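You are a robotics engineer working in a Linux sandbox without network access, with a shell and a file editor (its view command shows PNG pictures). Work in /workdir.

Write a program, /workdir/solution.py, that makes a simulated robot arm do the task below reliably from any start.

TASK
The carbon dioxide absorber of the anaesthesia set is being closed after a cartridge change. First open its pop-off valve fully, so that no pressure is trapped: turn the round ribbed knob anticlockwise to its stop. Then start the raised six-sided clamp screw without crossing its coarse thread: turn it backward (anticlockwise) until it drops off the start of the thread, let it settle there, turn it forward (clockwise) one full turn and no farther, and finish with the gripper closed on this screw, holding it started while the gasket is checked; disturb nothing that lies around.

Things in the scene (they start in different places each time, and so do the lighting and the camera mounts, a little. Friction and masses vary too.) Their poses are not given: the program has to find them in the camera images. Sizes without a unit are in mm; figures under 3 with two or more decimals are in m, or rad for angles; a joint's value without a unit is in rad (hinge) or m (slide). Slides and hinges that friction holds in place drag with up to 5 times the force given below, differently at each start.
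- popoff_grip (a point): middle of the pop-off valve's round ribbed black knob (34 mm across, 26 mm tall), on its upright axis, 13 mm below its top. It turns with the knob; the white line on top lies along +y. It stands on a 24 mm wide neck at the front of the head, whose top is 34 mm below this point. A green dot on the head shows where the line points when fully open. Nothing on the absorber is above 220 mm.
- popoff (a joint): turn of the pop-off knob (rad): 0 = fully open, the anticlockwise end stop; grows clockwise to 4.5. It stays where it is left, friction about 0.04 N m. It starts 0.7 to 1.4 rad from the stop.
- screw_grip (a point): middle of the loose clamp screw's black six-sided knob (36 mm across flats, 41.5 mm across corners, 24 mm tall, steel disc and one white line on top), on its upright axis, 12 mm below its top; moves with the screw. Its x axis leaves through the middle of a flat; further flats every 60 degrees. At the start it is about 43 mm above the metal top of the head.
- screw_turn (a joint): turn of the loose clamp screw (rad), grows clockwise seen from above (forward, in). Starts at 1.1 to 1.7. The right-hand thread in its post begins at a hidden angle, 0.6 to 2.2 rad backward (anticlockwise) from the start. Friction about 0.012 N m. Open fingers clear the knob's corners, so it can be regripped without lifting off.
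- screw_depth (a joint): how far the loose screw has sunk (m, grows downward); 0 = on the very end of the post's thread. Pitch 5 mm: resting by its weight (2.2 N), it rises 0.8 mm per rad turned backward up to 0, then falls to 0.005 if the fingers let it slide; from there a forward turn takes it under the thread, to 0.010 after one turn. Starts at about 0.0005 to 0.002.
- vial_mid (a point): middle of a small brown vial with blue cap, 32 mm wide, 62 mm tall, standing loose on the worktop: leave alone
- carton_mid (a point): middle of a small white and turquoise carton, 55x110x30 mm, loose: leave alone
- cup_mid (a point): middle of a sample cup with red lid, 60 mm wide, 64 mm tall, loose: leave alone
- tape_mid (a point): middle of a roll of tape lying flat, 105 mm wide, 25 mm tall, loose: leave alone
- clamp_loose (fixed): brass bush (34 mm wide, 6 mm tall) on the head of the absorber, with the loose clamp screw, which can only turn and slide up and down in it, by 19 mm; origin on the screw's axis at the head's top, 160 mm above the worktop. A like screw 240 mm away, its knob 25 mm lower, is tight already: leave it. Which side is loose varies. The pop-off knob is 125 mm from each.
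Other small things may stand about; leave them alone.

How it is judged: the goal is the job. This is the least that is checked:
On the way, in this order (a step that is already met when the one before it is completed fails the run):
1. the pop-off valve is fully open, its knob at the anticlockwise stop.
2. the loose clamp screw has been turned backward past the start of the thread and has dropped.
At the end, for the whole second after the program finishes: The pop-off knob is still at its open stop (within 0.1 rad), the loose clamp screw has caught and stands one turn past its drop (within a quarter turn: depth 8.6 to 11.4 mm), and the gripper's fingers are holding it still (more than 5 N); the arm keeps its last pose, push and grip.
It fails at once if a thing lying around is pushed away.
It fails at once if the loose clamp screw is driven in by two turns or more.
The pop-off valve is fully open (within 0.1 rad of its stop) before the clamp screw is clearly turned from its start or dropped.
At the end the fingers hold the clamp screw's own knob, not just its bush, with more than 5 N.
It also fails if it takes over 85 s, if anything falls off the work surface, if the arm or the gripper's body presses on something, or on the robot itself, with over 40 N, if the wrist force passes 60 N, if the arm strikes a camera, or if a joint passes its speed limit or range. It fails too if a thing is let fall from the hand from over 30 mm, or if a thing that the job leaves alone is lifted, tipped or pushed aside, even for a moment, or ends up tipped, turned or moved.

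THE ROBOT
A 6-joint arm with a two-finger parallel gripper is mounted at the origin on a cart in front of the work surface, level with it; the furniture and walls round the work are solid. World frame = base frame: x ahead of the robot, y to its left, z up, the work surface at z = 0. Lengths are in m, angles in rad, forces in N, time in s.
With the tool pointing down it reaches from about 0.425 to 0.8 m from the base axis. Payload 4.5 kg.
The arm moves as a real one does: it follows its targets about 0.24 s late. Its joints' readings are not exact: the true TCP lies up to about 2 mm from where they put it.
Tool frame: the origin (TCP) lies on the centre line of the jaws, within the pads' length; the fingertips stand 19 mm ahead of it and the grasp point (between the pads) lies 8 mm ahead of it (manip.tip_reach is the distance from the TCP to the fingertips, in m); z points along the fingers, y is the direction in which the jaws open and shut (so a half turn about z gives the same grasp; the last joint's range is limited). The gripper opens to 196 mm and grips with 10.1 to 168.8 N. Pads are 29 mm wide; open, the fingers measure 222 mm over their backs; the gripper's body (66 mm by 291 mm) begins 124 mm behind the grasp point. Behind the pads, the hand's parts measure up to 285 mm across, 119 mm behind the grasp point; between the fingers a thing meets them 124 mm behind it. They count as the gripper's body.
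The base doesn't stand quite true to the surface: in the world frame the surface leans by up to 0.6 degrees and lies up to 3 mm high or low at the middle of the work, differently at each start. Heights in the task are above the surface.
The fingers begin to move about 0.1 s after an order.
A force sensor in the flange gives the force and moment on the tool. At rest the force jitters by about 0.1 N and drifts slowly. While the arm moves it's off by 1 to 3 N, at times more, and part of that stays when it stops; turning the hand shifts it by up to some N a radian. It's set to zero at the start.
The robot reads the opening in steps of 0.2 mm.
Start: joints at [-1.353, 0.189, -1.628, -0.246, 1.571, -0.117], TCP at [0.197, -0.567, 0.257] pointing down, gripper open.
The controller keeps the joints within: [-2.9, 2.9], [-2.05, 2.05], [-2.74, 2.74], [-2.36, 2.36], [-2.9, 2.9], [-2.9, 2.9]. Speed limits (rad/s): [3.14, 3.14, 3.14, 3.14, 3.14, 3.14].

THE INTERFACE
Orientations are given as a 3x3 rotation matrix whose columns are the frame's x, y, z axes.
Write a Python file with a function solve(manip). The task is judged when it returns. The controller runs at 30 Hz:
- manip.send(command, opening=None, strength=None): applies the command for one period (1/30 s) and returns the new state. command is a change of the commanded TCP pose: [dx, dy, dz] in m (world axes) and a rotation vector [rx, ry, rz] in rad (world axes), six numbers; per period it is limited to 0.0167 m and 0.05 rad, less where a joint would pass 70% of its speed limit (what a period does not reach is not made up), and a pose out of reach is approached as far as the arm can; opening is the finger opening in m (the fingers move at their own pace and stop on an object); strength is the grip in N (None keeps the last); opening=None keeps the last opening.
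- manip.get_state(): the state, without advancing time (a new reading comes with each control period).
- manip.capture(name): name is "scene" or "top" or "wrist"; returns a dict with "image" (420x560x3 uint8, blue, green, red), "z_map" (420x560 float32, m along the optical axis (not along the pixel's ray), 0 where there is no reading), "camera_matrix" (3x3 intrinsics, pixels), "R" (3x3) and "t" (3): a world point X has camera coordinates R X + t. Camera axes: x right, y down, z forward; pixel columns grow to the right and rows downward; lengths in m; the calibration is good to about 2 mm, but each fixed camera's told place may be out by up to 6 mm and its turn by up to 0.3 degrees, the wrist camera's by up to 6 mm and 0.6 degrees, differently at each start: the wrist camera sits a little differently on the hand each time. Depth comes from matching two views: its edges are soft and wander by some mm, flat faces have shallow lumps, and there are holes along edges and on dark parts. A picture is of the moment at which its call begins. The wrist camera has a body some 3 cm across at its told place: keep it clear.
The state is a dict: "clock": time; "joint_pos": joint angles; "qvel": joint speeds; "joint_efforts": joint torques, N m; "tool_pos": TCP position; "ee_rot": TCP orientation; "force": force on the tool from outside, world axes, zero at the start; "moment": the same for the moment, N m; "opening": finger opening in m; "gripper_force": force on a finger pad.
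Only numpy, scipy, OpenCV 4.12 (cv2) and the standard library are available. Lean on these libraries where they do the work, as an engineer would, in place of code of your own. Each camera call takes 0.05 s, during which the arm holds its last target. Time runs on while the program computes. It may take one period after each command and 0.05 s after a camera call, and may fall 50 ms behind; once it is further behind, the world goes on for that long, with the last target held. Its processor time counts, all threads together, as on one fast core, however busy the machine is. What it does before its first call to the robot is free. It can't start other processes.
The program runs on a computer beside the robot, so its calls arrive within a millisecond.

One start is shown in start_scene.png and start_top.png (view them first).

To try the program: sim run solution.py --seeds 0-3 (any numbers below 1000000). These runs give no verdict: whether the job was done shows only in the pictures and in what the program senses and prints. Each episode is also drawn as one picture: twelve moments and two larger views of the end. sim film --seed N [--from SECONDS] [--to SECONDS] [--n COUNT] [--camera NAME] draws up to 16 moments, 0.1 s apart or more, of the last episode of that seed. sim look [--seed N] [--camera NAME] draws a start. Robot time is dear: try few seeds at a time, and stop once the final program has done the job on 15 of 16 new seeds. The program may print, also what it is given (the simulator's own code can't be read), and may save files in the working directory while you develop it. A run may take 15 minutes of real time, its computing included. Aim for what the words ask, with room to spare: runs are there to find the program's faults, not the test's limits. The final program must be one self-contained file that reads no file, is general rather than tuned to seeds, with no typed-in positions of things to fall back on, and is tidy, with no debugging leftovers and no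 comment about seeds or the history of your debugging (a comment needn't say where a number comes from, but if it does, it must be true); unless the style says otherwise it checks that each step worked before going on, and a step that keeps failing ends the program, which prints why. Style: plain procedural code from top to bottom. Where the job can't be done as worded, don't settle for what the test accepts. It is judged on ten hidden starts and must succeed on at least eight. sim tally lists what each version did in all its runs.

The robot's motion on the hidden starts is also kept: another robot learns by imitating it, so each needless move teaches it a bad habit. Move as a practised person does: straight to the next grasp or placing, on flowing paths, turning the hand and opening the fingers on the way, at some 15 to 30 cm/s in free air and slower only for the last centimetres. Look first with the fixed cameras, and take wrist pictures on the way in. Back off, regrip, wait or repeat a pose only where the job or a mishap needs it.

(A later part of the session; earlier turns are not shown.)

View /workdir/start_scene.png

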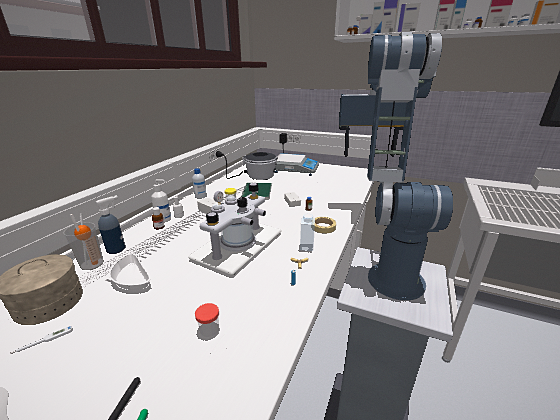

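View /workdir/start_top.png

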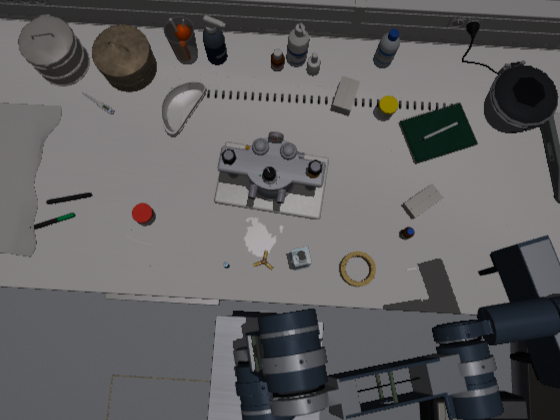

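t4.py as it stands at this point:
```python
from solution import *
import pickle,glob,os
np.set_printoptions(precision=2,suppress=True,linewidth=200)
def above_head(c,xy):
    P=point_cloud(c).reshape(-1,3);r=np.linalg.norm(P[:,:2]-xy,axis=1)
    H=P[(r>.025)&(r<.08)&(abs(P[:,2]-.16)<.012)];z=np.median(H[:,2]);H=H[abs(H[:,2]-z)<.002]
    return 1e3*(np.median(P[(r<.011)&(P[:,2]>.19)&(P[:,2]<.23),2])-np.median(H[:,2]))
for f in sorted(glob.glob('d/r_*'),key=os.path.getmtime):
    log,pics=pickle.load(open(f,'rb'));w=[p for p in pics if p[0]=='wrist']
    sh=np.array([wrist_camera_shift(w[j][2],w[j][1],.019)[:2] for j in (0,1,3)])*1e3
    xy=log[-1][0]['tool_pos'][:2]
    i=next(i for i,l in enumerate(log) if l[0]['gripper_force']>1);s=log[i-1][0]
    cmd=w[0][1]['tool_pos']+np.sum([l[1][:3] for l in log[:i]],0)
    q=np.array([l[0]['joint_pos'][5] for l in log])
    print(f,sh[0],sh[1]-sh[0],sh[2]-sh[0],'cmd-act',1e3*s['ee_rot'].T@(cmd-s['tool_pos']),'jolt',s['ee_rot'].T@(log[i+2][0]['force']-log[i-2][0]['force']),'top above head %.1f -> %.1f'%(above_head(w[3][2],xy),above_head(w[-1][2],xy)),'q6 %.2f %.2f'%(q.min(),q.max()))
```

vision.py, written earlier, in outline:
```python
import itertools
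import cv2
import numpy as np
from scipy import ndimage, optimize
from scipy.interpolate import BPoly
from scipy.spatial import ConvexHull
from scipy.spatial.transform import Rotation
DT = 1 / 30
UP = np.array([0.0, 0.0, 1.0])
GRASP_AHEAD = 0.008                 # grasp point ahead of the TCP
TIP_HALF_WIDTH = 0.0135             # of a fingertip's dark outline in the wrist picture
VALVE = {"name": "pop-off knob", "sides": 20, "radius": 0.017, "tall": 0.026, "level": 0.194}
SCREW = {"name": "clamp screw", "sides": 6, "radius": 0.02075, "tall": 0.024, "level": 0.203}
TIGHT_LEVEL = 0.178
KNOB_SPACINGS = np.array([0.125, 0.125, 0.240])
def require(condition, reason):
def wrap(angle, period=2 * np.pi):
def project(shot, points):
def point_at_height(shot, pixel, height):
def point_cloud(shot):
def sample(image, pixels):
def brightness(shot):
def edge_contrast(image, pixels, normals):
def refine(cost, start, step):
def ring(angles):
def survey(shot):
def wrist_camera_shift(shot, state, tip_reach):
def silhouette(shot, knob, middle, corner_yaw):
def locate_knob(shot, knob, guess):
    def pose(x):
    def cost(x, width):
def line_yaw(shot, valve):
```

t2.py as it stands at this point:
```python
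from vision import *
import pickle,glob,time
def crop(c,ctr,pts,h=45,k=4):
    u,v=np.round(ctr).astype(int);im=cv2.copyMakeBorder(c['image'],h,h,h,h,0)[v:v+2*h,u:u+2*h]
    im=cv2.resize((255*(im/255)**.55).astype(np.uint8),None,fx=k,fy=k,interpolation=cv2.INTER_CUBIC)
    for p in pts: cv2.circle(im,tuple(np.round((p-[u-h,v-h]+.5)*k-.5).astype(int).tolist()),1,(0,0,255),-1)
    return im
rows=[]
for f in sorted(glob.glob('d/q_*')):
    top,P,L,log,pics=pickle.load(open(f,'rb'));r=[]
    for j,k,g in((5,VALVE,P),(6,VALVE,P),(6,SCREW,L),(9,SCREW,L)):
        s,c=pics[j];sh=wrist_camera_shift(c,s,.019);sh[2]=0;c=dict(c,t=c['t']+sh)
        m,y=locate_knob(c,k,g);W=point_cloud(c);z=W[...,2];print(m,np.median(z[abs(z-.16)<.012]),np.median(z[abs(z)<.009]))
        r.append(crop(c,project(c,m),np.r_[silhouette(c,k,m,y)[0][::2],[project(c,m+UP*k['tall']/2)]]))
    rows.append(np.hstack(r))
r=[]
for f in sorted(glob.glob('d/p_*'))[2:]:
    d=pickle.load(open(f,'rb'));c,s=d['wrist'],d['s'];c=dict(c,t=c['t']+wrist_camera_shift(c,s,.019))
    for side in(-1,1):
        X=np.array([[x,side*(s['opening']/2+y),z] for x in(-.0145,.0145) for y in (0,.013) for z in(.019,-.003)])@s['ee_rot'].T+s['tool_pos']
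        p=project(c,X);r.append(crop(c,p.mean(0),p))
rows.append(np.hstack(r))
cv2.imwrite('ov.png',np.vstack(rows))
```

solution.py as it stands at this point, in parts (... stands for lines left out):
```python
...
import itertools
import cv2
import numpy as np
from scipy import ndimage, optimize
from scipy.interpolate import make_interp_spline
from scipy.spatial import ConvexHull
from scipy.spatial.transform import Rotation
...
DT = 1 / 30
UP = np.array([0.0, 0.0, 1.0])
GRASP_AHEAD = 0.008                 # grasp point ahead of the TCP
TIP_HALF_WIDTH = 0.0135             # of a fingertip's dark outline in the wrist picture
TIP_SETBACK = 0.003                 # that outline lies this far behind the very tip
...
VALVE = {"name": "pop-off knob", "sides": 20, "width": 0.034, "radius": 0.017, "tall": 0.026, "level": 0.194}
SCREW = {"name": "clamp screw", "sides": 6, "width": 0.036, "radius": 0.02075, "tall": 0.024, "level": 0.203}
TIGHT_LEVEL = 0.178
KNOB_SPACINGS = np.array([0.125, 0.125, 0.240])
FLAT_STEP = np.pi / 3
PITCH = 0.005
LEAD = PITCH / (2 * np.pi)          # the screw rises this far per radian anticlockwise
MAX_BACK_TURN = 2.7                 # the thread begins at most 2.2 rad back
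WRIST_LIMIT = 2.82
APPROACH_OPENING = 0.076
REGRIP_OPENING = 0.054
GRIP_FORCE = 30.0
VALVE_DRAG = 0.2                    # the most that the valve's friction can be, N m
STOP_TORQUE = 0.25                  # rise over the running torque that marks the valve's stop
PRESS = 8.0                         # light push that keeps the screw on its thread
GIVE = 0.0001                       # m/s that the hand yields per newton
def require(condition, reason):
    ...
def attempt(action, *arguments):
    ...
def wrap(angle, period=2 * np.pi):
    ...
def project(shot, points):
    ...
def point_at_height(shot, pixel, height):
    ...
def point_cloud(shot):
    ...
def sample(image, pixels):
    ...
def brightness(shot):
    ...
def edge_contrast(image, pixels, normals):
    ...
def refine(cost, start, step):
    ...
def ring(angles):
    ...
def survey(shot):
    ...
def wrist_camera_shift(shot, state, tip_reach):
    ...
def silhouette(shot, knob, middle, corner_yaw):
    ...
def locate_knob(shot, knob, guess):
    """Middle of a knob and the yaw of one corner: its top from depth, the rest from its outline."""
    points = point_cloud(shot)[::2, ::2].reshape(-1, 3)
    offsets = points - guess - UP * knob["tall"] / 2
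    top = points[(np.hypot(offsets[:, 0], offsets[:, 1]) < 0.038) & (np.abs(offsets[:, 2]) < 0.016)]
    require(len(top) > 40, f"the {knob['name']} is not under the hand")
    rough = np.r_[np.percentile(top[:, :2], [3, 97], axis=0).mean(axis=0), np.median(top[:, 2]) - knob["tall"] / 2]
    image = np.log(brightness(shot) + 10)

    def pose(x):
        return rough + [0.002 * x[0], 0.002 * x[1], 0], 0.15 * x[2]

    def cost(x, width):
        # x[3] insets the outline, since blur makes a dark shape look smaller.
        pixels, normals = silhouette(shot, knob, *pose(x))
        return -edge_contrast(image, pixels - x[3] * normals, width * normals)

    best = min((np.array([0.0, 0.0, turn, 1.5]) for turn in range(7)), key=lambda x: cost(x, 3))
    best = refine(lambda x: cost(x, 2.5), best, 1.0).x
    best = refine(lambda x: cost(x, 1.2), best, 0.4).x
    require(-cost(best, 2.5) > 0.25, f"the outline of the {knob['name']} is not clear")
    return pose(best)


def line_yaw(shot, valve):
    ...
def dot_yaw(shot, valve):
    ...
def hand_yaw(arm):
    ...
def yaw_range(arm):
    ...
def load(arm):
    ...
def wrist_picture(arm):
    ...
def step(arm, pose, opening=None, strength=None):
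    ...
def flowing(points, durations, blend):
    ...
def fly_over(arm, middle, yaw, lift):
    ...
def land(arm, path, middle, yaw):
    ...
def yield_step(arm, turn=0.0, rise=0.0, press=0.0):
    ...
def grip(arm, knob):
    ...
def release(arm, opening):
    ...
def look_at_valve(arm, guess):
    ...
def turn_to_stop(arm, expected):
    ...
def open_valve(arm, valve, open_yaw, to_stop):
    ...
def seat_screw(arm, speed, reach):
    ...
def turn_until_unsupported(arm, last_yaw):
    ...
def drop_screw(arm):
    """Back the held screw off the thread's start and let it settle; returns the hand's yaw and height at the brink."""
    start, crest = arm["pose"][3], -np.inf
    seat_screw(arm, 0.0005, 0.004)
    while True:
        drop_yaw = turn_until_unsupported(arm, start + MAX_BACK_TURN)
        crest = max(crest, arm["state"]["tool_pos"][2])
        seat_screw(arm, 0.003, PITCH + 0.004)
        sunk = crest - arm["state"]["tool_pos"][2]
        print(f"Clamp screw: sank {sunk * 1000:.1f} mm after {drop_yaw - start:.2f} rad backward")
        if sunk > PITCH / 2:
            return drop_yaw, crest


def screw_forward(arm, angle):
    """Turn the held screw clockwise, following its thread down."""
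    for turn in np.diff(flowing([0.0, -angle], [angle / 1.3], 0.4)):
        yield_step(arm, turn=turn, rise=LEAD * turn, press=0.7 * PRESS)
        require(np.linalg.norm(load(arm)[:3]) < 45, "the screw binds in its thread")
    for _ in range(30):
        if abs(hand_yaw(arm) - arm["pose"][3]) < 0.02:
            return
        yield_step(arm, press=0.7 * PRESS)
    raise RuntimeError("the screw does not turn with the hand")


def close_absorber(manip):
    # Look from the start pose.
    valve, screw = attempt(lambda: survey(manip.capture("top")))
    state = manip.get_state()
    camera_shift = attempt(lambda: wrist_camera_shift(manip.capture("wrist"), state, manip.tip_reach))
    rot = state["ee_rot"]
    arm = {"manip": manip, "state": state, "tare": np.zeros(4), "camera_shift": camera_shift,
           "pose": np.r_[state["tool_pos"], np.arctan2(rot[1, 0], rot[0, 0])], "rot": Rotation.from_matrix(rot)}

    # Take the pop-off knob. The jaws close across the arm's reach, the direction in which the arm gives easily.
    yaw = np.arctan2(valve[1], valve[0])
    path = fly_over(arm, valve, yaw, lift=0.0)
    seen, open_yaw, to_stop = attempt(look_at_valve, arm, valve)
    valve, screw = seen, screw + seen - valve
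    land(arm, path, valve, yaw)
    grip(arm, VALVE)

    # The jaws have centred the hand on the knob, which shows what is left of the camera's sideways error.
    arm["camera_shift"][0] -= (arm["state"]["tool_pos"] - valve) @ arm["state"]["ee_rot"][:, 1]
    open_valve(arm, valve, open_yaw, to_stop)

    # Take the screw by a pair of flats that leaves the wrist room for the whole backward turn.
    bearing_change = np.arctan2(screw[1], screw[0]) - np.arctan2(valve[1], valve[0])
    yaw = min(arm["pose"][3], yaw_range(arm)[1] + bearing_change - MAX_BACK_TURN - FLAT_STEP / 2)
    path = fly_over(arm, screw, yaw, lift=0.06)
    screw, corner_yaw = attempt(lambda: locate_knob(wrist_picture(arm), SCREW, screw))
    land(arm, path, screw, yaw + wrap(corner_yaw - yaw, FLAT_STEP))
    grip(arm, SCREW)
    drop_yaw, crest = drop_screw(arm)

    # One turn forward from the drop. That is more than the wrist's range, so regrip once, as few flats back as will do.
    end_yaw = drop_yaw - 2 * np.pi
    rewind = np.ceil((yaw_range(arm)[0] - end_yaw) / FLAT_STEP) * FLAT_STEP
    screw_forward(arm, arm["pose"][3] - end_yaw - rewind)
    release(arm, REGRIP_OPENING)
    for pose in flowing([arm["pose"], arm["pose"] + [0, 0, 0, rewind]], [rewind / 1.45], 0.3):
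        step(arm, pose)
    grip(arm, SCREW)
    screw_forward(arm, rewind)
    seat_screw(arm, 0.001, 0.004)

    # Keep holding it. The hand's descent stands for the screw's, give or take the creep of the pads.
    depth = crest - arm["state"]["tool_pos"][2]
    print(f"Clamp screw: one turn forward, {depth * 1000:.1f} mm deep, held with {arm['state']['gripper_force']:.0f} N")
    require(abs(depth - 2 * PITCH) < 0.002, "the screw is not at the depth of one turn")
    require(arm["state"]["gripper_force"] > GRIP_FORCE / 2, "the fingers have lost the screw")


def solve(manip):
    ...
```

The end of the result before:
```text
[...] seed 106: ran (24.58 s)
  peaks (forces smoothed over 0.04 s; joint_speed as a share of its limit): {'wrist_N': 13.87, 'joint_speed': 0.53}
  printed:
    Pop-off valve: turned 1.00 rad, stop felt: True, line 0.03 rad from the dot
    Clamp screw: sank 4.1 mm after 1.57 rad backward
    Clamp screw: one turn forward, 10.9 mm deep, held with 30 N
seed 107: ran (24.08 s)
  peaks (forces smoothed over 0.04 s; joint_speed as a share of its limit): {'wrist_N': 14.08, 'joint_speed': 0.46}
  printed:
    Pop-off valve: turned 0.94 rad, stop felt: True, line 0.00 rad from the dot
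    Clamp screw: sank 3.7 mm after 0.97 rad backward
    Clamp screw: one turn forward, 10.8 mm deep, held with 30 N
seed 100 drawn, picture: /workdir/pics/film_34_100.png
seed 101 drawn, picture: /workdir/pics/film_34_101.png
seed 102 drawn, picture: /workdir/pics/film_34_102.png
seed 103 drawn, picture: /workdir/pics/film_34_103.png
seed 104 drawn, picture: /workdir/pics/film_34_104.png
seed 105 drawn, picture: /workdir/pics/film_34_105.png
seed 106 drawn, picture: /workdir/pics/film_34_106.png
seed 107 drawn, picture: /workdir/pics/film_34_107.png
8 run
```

```bash
cd /workdir; mkdir -p old2; mv d/r_* old2; cat solution.py harness.txt > dev.py; sim run dev.py --seeds 102-103; python3 t4.py | sed 's/\[.*top/top/'; cat > t8.py <<'E'
import solution as S
from solution import *
import pickle,glob,os
exec(open('t2.py').read().split('rows=[]')[0].replace('from vision import *',''))
S.require=lambda c,r:None
last=[];rf=S.refine
def ref(c,s,st):
    r=rf(c,s,st);last.append(r);return r
S.refine=ref
r=[]
for f in sorted(glob.glob('d/r_*'),key=os.path.getmtime)+glob.glob('old2/r_*')+glob.glob('old/r_*'):
    log,pics=pickle.load(open(f,'rb'));w=[p for p in pics if p[0]=='wrist'];v,l=survey(pics[0][2])
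    sh=wrist_camera_shift(w[0][2],w[0][1],.019);o='tips %.2f %.2f'%(-last[-1].fun,-last[-2].fun);c=[dict(p[2],t=p[2]['t']+sh) for p in w]
    j=3+(len(c)==6)
    for cc,k,g in((c[1],VALVE,v),(c[j],SCREW,l)):
        m,y=locate_knob(cc,k,g);o+=' | %.2f %s'%(-last[-2].fun,np.round(last[-1].x,1))
        if len(r)<8:r.append(crop(cc,project(cc,m),silhouette(cc,k,m,y)[0][::2]))
    lab,n=ndimage.label([x[0]['gripper_force']>5 for x in log]);z=np.array([x[0]['tool_pos'][2] for x in log])
    print(f,o,'sag at regrip %.1f'%(1e3*(z[lab==2][-1]-z[lab==3][0])))
cv2.imwrite('ov.png',np.vstack([np.hstack(r[:4]),np.hstack(r[4:])]))
E
python3 t8.py
```

View /workdir/ov.png

```text
seed 102: ran (25.17 s)
  peaks (forces smoothed over 0.04 s; joint_speed as a share of its limit): {'wrist_N': 18.02, 'joint_speed': 0.46}
  printed:
    Pop-off valve: turned 0.83 rad, stop felt: True, line 0.01 rad from the dot
    Clamp screw: sank 4.2 mm after 1.83 rad backward
    Clamp screw: one turn forward, 10.4 mm deep, held with 30 N
    d/r_45443.pkl
seed 103: ran (24.1 s)
  peaks (forces smoothed over 0.04 s; joint_speed as a share of its limit): {'wrist_N': 16.21, 'joint_speed': 0.47}
  printed:
    Pop-off valve: turned 0.76 rad, stop felt: True, line 0.05 rad from the dot
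    Clamp screw: sank 4.0 mm after 1.35 rad backward
    Clamp screw: one turn forward, 11.3 mm deep, held with 30 N
    d/r_70847.pkl
seed 102 drawn, picture: /workdir/pics/film_36_102.png
seed 103 drawn, picture: /workdir/pics/film_36_103.png
2 run
d/r_70847.pkl top above head 56.1 -> 47.3 q6 -0.97 2.67
d/r_45443.pkl top above head 55.5 -> 47.2 q6 -1.32 2.03
d/r_70847.pkl tips 0.95 0.83 | 0.85 [ 0.1 -0.3  0.6  1.3] | 0.90 [-0.5  0.2  1.1  1.1] sag at regrip 2.1
d/r_45443.pkl tips 1.22 1.41 | 1.34 [-0.5 -3.7  6.6  1.9] | 1.44 [-0.4  0.1 -0.   1.8] sag at regrip 1.0
old2/r_61114.pkl tips 0.86 0.71 | 0.89 [0.2 0.6 4.8 1.6] | 0.82 [-0.1  0.4  5.9  1.4] sag at regrip 0.6
old2/r_75594.pkl tips 1.27 1.40 | 1.78 [0.  0.4 3.9 2.2] | 1.66 [-0.7 -0.5  0.6  1.8] sag at regrip 0.1
old2/r_91784.pkl tips 0.76 0.89 | 0.78 [ 0.  -0.3 -0.2  1.3] | 0.86 [-0.3 -0.2  0.9  1.2] sag at regrip 1.1
old2/r_73241.pkl tips 1.23 1.47 | 1.60 [-0.1  0.   2.1  1.8] | 1.64 [-0.9  0.3  2.3  1.5] sag at regrip 0.8
old/r_2342.pkl tips 1.33 1.46 | 1.63 [-0.1  0.6 -0.8  2.1] | 1.52 [-0.1  0.3  4.6  1.8] sag at regrip 1.4
old/r_61114.pkl tips 0.86 0.71 | 0.87 [0.3 0.1 0.1 1.7] | 0.81 [-0.3  0.4  5.9  1.4] sag at regrip 1.4
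old/r_87500.pkl tips 0.78 1.12 | 0.97 [-0.4  0.2  5.9  1.5] | 0.97 [-0.8  0.2  0.4  1.3] sag at regrip 1.3
old/r_21755.pkl tips 1.20 1.50 | 1.32 [-0.5 -0.7  1.5  1.9] | 1.32 [-0.4 -0.1  0.7  1.5] sag at regrip 0.9
old/r_75594.pkl tips 1.27 1.40 | 1.70 [0.3 0.1 0.2 2.1] | 1.69 [-0.4 -0.   0.6  1.8] sag at regrip 0.1
old/r_39722.pkl tips 1.35 1.16 | 1.46 [-0.  -0.1  1.7  1.9] | 1.61 [-0.2  0.2  0.9  1.8] sag at regrip 1.9
old/r_44226.pkl tips 1.40 1.43 | 1.43 [-0.9  0.2  0.4  2. ] | 1.48 [-0.8  0.  -0.4  1.9] sag at regrip 0.9
old/r_94042.pkl tips 0.90 0.81 | 0.92 [-0.2 -0.1  1.6  1.3] | 1.00 [-0.3 -0.1  5.7  1.2] sag at regrip 1.8
old/r_4631.pkl tips 1.26 1.40 | 1.54 [-0.  -0.2  3.6  1.9] | 1.64 [-0.4  0.  -0.3  1.9] sag at regrip 0.9
old/r_43200.pkl tips 0.73 1.40 | 0.86 [-0.2  0.1  2.   1.3] | 0.76 [-0.4  0.4  4.4  1.1] sag at regrip 0.8
old/r_4635.pkl tips 1.22 1.34 | 1.47 [ 0.  -0.6  7.   1.9] | 1.61 [-0.1  0.6  6.4  1.9] sag at regrip 0.7
old/r_72908.pkl tips 0.73 0.81 | 0.84 [-0.3 -0.2  0.2  1.3] | 0.73 [-0.4 -0.   0.9  1. ] sag at regrip 2.0
```

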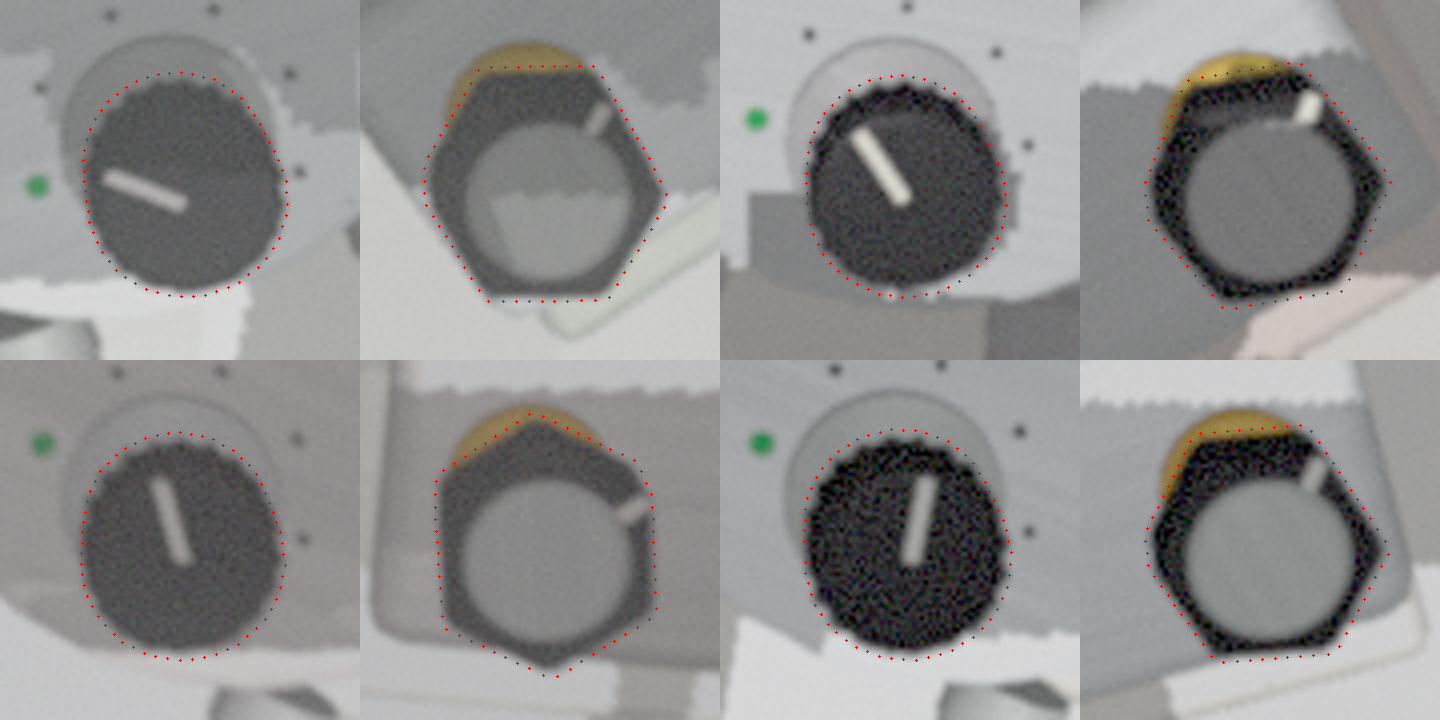

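```bash
cd /workdir; python3 - <<'E'
s=open('solution.py').read()
def rep(a,b):
    global s
    assert s.count(a)==1,a
    s=s.replace(a,b)
rep('''is not under the hand")
''','''is not under the hand")
    top = top[np.linalg.norm(top - np.median(top, axis=0), axis=1) < knob["radius"] + 0.005]
''')
rep("2.5) > 0.25","2.5) > 0.4")
rep("returns the hand's yaw and height at the brink","returns the hand's yaw at the drop")
rep("return drop_yaw, crest","return drop_yaw")
rep("    drop_yaw, crest = drop_screw(arm)\n",'''
    # Turn it backward under a light push until it drops, and let it settle.
    drop_yaw = drop_screw(arm)
''')
rep('''    """Turn the held screw clockwise, following its thread down."""
''','''    """Turn the held screw clockwise, following its thread down; returns how far it went in."""
    height = arm["state"]["tool_pos"][2]
''')
rep('''< 0.02:
            return
''','''< 0.02:
            seat_screw(arm, 0.001, 0.004)
            return height - arm["state"]["tool_pos"][2]
''')
rep('    screw_forward(arm, arm["pose"][3] - end_yaw','    advance = screw_forward(arm, arm["pose"][3] - end_yaw')
a=s.index("    screw_forward(arm, rewind)");b=s.index("\n\ndef solve")
s=s[:a]+'''    advance += screw_forward(arm, rewind)

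    # Keep holding it.
    holding = arm["state"]["gripper_force"]
    print(f"Clamp screw: one turn forward took it {advance * 1000:.1f} mm in, held with {holding:.0f} N")
    require(abs(advance - PITCH) < PITCH / 4, "the screw did not go in by one pitch")
    require(holding > GRIP_FORCE / 2, "the fingers have lost the screw")
'''+s[b:]
open('solution.py','w').write(s)
E
python3 t8.py | cut -c1-110; sim run solution.py --seeds 200 | tee out.txt; grep -qE "Traceback|Stopped" out.txt || sim run solution.py --seeds 201-207 | grep -v -e drawn -e printed
```

```text
d/r_70847.pkl tips 0.95 0.83 | 0.85 [-0.2 -0.2  0.7  1.3] | 0.90 [-0.5  0.3  1.1  1.1] sag at regrip 2.1
d/r_45443.pkl tips 1.22 1.41 | 1.34 [-0.6  0.2  6.6  1.9] | 1.44 [-0.4  0.1 -0.   1.8] sag at regrip 1.0
old2/r_61114.pkl tips 0.86 0.71 | 0.88 [-0.1  0.8  2.9  1.6] | 0.82 [-0.2  0.5  5.9  1.4] sag at regrip 0.6
old2/r_75594.pkl tips 1.27 1.40 | 1.79 [-0.3  0.2  6.   2.2] | 1.66 [-0.8 -0.4  0.6  1.8] sag at regrip 0.1
old2/r_91784.pkl tips 0.76 0.89 | 0.78 [-0.3 -0.1  6.1  1.2] | 0.86 [-0.6  0.   0.9  1.1] sag at regrip 1.1
old2/r_73241.pkl tips 1.23 1.47 | 1.60 [-0.9 -0.   4.2  1.8] | 1.64 [-1.   0.3  2.3  1.5] sag at regrip 0.8
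old/r_2342.pkl tips 1.33 1.46 | 1.63 [0.  0.7 1.3 2.1] | 1.52 [-0.1  0.3  4.5  1.8] sag at regrip 1.4
old/r_61114.pkl tips 0.86 0.71 | 0.86 [0.  0.7 3.3 1.7] | 0.81 [-0.3  0.5  5.8  1.4] sag at regrip 1.4
old/r_87500.pkl tips 0.78 1.12 | 0.98 [-0.4  0.5  3.8  1.5] | 0.97 [-1.1  0.2  0.4  1.3] sag at regrip 1.3
old/r_21755.pkl tips 1.20 1.50 | 1.32 [-0.6  0.4  6.2  1.8] | 1.32 [-0.6 -0.   0.7  1.5] sag at regrip 0.9
old/r_75594.pkl tips 1.27 1.40 | 1.70 [-0.4  0.6  4.7  2.1] | 1.69 [-0.8 -0.   0.6  1.8] sag at regrip 0.1
old/r_39722.pkl tips 1.35 1.16 | 1.46 [0.  0.7 2.  1.9] | 1.61 [-0.2  0.2  0.9  1.7] sag at regrip 1.9
old/r_44226.pkl tips 1.40 1.43 | 1.43 [-1.   0.5  4.5  2. ] | 1.49 [-1.   0.  -0.4  1.8] sag at regrip 0.9
old/r_94042.pkl tips 0.90 0.81 | 0.92 [-0.2  0.5  1.6  1.3] | 1.00 [-0.4  0.   5.7  1.2] sag at regrip 1.8
old/r_4631.pkl tips 1.26 1.40 | 1.54 [-0.2  0.6  5.7  1.9] | 1.65 [-0.5  0.1 -0.3  1.9] sag at regrip 0.9
old/r_43200.pkl tips 0.73 1.40 | 0.86 [-0.5  0.4  2.   1.3] | 0.76 [-0.5  0.5  4.5  1. ] sag at regrip 0.8
old/r_4635.pkl tips 1.22 1.34 | 1.47 [-0.   0.2  4.9  1.9] | 1.61 [-0.1  0.6  6.4  1.9] sag at regrip 0.7
old/r_72908.pkl tips 0.73 0.81 | 0.84 [-0.4  0.4  0.3  1.3] | 0.73 [-0.4  0.1  0.9  1. ] sag at regrip 2.0
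seed 200: ran (23.78 s)
  peaks (forces smoothed over 0.04 s; joint_speed as a share of its limit): {'wrist_N': 15.42, 'joint_speed': 0.54}
  printed:
    Pop-off valve: turned 1.03 rad, stop felt: True, line -0.00 rad from the dot
    Clamp screw: sank 3.8 mm after 0.95 rad backward
    Clamp screw: one turn forward took it 5.3 mm in, held with 30 N
seed 200 drawn, picture: /workdir/pics/film_37_200.png
1 run
seed 201: ran (23.72 s)
  peaks (forces smoothed over 0.04 s; joint_speed as a share of its limit): {'wrist_N': 13.69, 'joint_speed': 0.49}
    Pop-off valve: turned 0.87 rad, stop felt: True, line 0.03 rad from the dot
    Clamp screw: sank 3.8 mm after 0.83 rad backward
    Clamp screw: one turn forward took it 5.6 mm in, held with 30 N
seed 202: ran (24.22 s)
  peaks (forces smoothed over 0.04 s; joint_speed as a share of its limit): {'wrist_N': 13.22, 'joint_speed': 0.46}
    Pop-off valve: turned 1.03 rad, stop felt: True, line 0.03 rad from the dot
    Clamp screw: sank 3.8 mm after 1.25 rad backward
    Clamp screw: one turn forward took it 5.2 mm in, held with 30 N
seed 203: ran (24.82 s)
  peaks (forces smoothed over 0.04 s; joint_speed as a share of its limit): {'wrist_N': 25.66, 'joint_speed': 0.46}
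    Pop-off valve: turned 0.74 rad, stop felt: True, line 0.01 rad from the dot
    Clamp screw: sank 0.4 mm after 1.31 rad backward
    Clamp screw: sank 4.3 mm after 1.53 rad backward
    Clamp screw: one turn forward took it 5.4 mm in, held with 30 N
seed 204: ran (24.95 s)
  peaks (forces smoothed over 0.04 s; joint_speed as a share of its limit): {'wrist_N': 19.51, 'joint_speed': 0.48}
    Pop-off valve: turned 0.84 rad, stop felt: True, line 0.02 rad from the dot
    Clamp screw: sank 4.1 mm after 1.41 rad backward
    Clamp screw: one turn forward took it 5.3 mm in, held with 30 N
seed 205: ran (23.98 s)
  peaks (forces smoothed over 0.04 s; joint_speed as a share of its limit): {'wrist_N': 16.86, 'joint_speed': 0.5}
    Pop-off valve: turned 0.89 rad, stop felt: True, line 0.04 rad from the dot
    Clamp screw: sank 3.8 mm after 1.39 rad backward
    Clamp screw: one turn forward took it 5.4 mm in, held with 30 N
seed 206: ran (24.98 s)
  peaks (forces smoothed over 0.04 s; joint_speed as a share of its limit): {'wrist_N': 16.56, 'joint_speed': 0.46}
    Pop-off valve: turned 1.11 rad, stop felt: True, line 0.04 rad from the dot
    Clamp screw: sank 4.3 mm after 1.57 rad backward
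    Clamp screw: one turn forward took it 5.2 mm in, held with 30 N
seed 207: ran (23.85 s)
  peaks (forces smoothed over 0.04 s; joint_speed as a share of its limit): {'wrist_N': 13.41, 'joint_speed': 0.46}
    Pop-off valve: turned 1.22 rad, stop felt: True, line 0.02 rad from the dot
    Clamp screw: sank 3.8 mm after 0.63 rad backward
    Clamp screw: one turn forward took it 5.3 mm in, held with 30 N
7 run
```

```bash
cd /workdir; sim run solution.py --seeds 208-215 | grep -v -e drawn -e printed; sim tally; python3 - <<'E'
import cv2,glob,numpy as np
im=[cv2.resize(cv2.imread(glob.glob('pics/film_*_%d.png'%s)[0])[675:],(600,225),interpolation=cv2.INTER_AREA) for s in range(200,216)]
im+=[im[0]*0]*2
cv2.imwrite('ends.png',np.vstack([np.hstack(im[i:i+3]) for i in range(0,18,3)]))
E
sim film --seed 203 --camera wrist --from 3 --to 10.5 --n 16 | tee out.txt; cp $(grep -o '/workdir/pics/[^ ]*png' out.txt | tail -1) hop.png
```

View /workdir/ends.png

View /workdir/hop.png

```text
seed 208: ran (24.62 s)
  peaks (forces smoothed over 0.04 s; joint_speed as a share of its limit): {'wrist_N': 23.34, 'joint_speed': 0.46}
    Pop-off valve: turned 0.86 rad, stop felt: True, line 0.03 rad from the dot
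    Clamp screw: sank 3.4 mm after 1.49 rad backward
    Clamp screw: one turn forward took it 5.6 mm in, held with 30 N
seed 209: ran (24.08 s)
  peaks (forces smoothed over 0.04 s; joint_speed as a share of its limit): {'wrist_N': 20.7, 'joint_speed': 0.46}
    Pop-off valve: turned 0.79 rad, stop felt: True, line 0.02 rad from the dot
    Clamp screw: sank 3.6 mm after 1.39 rad backward
    Clamp screw: one turn forward took it 5.4 mm in, held with 30 N
seed 210: ran (25.35 s)
  peaks (forces smoothed over 0.04 s; joint_speed as a share of its limit): {'wrist_N': 15.08, 'joint_speed': 0.46}
    Pop-off valve: turned 0.99 rad, stop felt: True, line 0.01 rad from the dot
    Clamp screw: sank 4.1 mm after 1.85 rad backward
    Clamp screw: one turn forward took it 5.3 mm in, held with 30 N
seed 211: ran (25.82 s)
  peaks (forces smoothed over 0.04 s; joint_speed as a share of its limit): {'wrist_N': 15.14, 'joint_speed': 0.53}
    Pop-off valve: turned 1.39 rad, stop felt: True, line 0.03 rad from the dot
    Clamp screw: sank 4.2 mm after 1.91 rad backward
    Clamp screw: one turn forward took it 5.2 mm in, held with 30 N
seed 212: ran (24.38 s)
  peaks (forces smoothed over 0.04 s; joint_speed as a share of its limit): {'wrist_N': 17.96, 'joint_speed': 0.46}
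    Pop-off valve: turned 1.27 rad, stop felt: True, line 0.04 rad from the dot
    Clamp screw: sank 4.2 mm after 1.23 rad backward
    Clamp screw: one turn forward took it 5.2 mm in, held with 30 N
seed 213: ran (24.25 s)
  peaks (forces smoothed over 0.04 s; joint_speed as a share of its limit): {'wrist_N': 20.8, 'joint_speed': 0.51}
    Pop-off valve: turned 0.92 rad, stop felt: True, line 0.04 rad from the dot
    Clamp screw: sank 3.6 mm after 1.41 rad backward
    Clamp screw: one turn forward took it 5.5 mm in, held with 30 N
seed 214: ran (23.78 s)
  peaks (forces smoothed over 0.04 s; joint_speed as a share of its limit): {'wrist_N': 17.79, 'joint_speed': 0.46}
    Pop-off valve: turned 0.94 rad, stop felt: True, line 0.06 rad from the dot
    Clamp screw: sank 3.9 mm after 1.17 rad backward
    Clamp screw: one turn forward took it 5.2 mm in, held with 30 N
seed 215: ran (24.32 s)
  peaks (forces smoothed over 0.04 s; joint_speed as a share of its limit): {'wrist_N': 17.74, 'joint_speed': 0.46}
    Pop-off valve: turned 0.73 rad, stop felt: True, line 0.04 rad from the dot
    Clamp screw: sank 0.5 mm after 1.93 rad backward
    Clamp screw: sank 4.3 mm after 2.13 rad backward
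    Clamp screw: one turn forward took it 5.3 mm in, held with 30 N
8 run
version 1, probe.py: 4 runs, on seeds 0-3; peak wrist force 0 N, highest fall 0 mm, largest shift of a thing to be left alone 0 mm
version 2, probe2.py: 2 runs, on seeds 4-5; peak wrist force 2 N, highest fall 0 mm, largest shift of a thing to be left alone 0 mm
version 3, dev.py: 2 runs, on seeds 4-5; peak wrist force 23 N, highest fall 0 mm, largest shift of a thing to be left alone 0 mm
version 4, dev.py: 4 runs, on seeds 0-3; peak wrist force 34 N, highest fall 0 mm, largest shift of a thing to be left alone 0 mm
version 5, dev.py: 4 runs, on seeds 0-3; peak wrist force 29 N, highest fall 0 mm, largest shift of a thing to be left alone 0 mm
version 6, dev.py: 6 runs, on seeds 10-15; peak wrist force 42 N, highest fall 0 mm, largest shift of a thing to be left alone 0 mm
version 7, dev.py: 4 runs, on seeds 12,15-17; peak wrist force 23 N, highest fall 0 mm, largest shift of a thing to be left alone 0 mm
version 8, solution.py: 8 runs, on seeds 100-107; peak wrist force 18 N, highest fall 0 mm, largest shift of a thing to be left alone 0 mm
version 9, dev.py: 2 runs, on seeds 102-103; peak wrist force 18 N, highest fall 0 mm, largest shift of a thing to be left alone 0 mm
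version 10, solution.py as it stands: 16 runs, on seeds 200-215; peak wrist force 26 N, highest fall 0 mm, largest shift of a thing to be left alone 0 mm
picture: /workdir/pics/part_0_203.png
```

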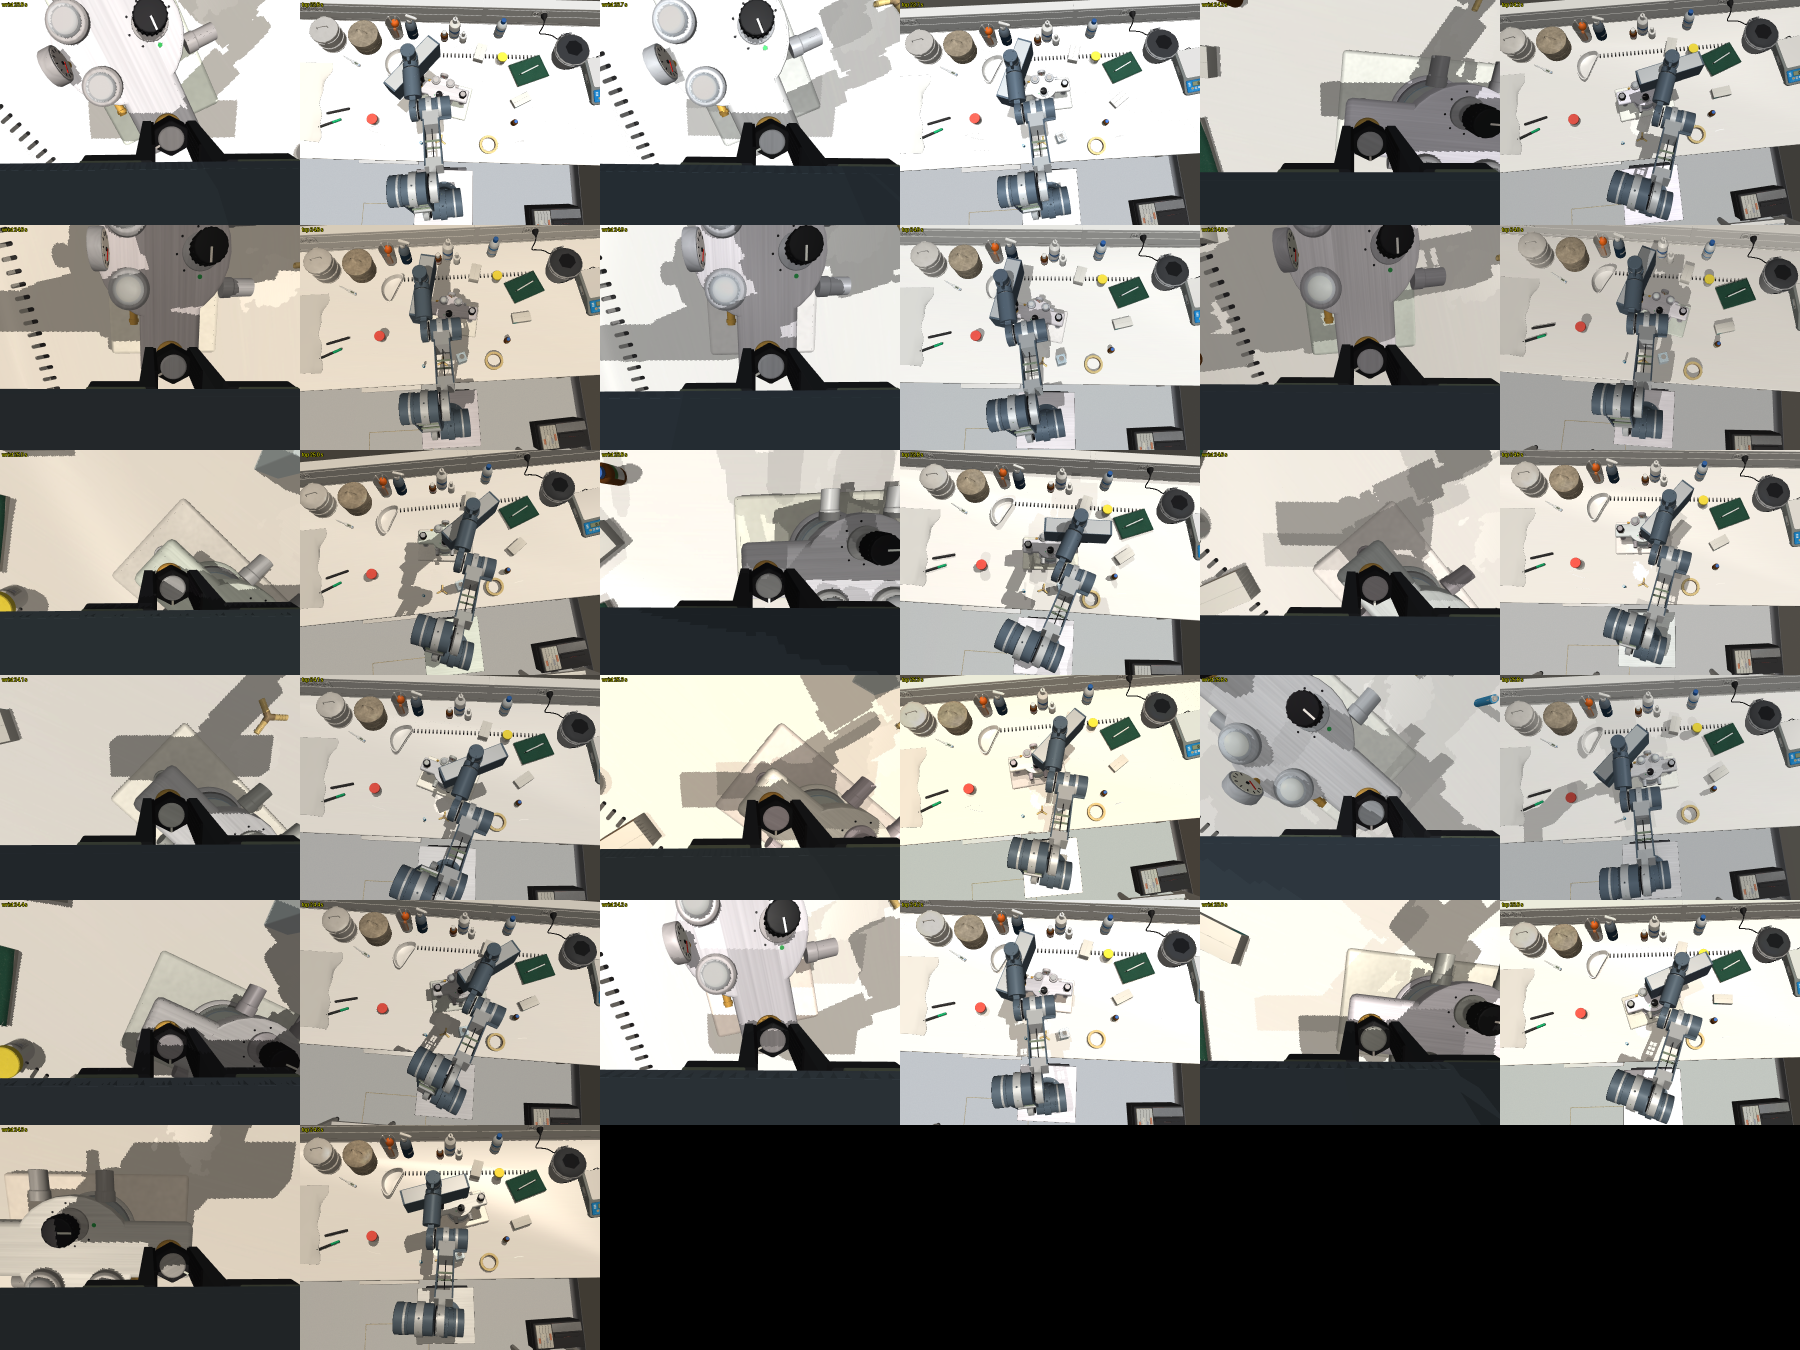

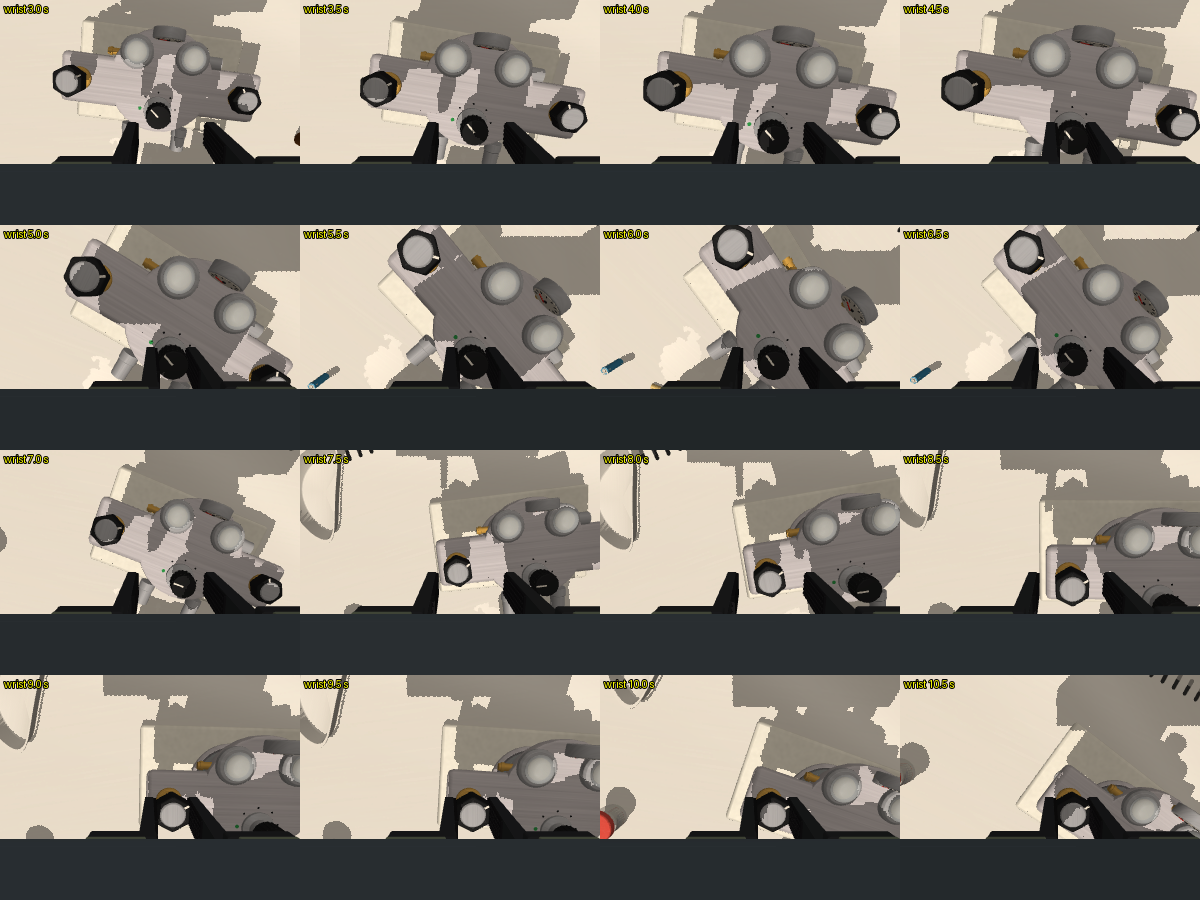

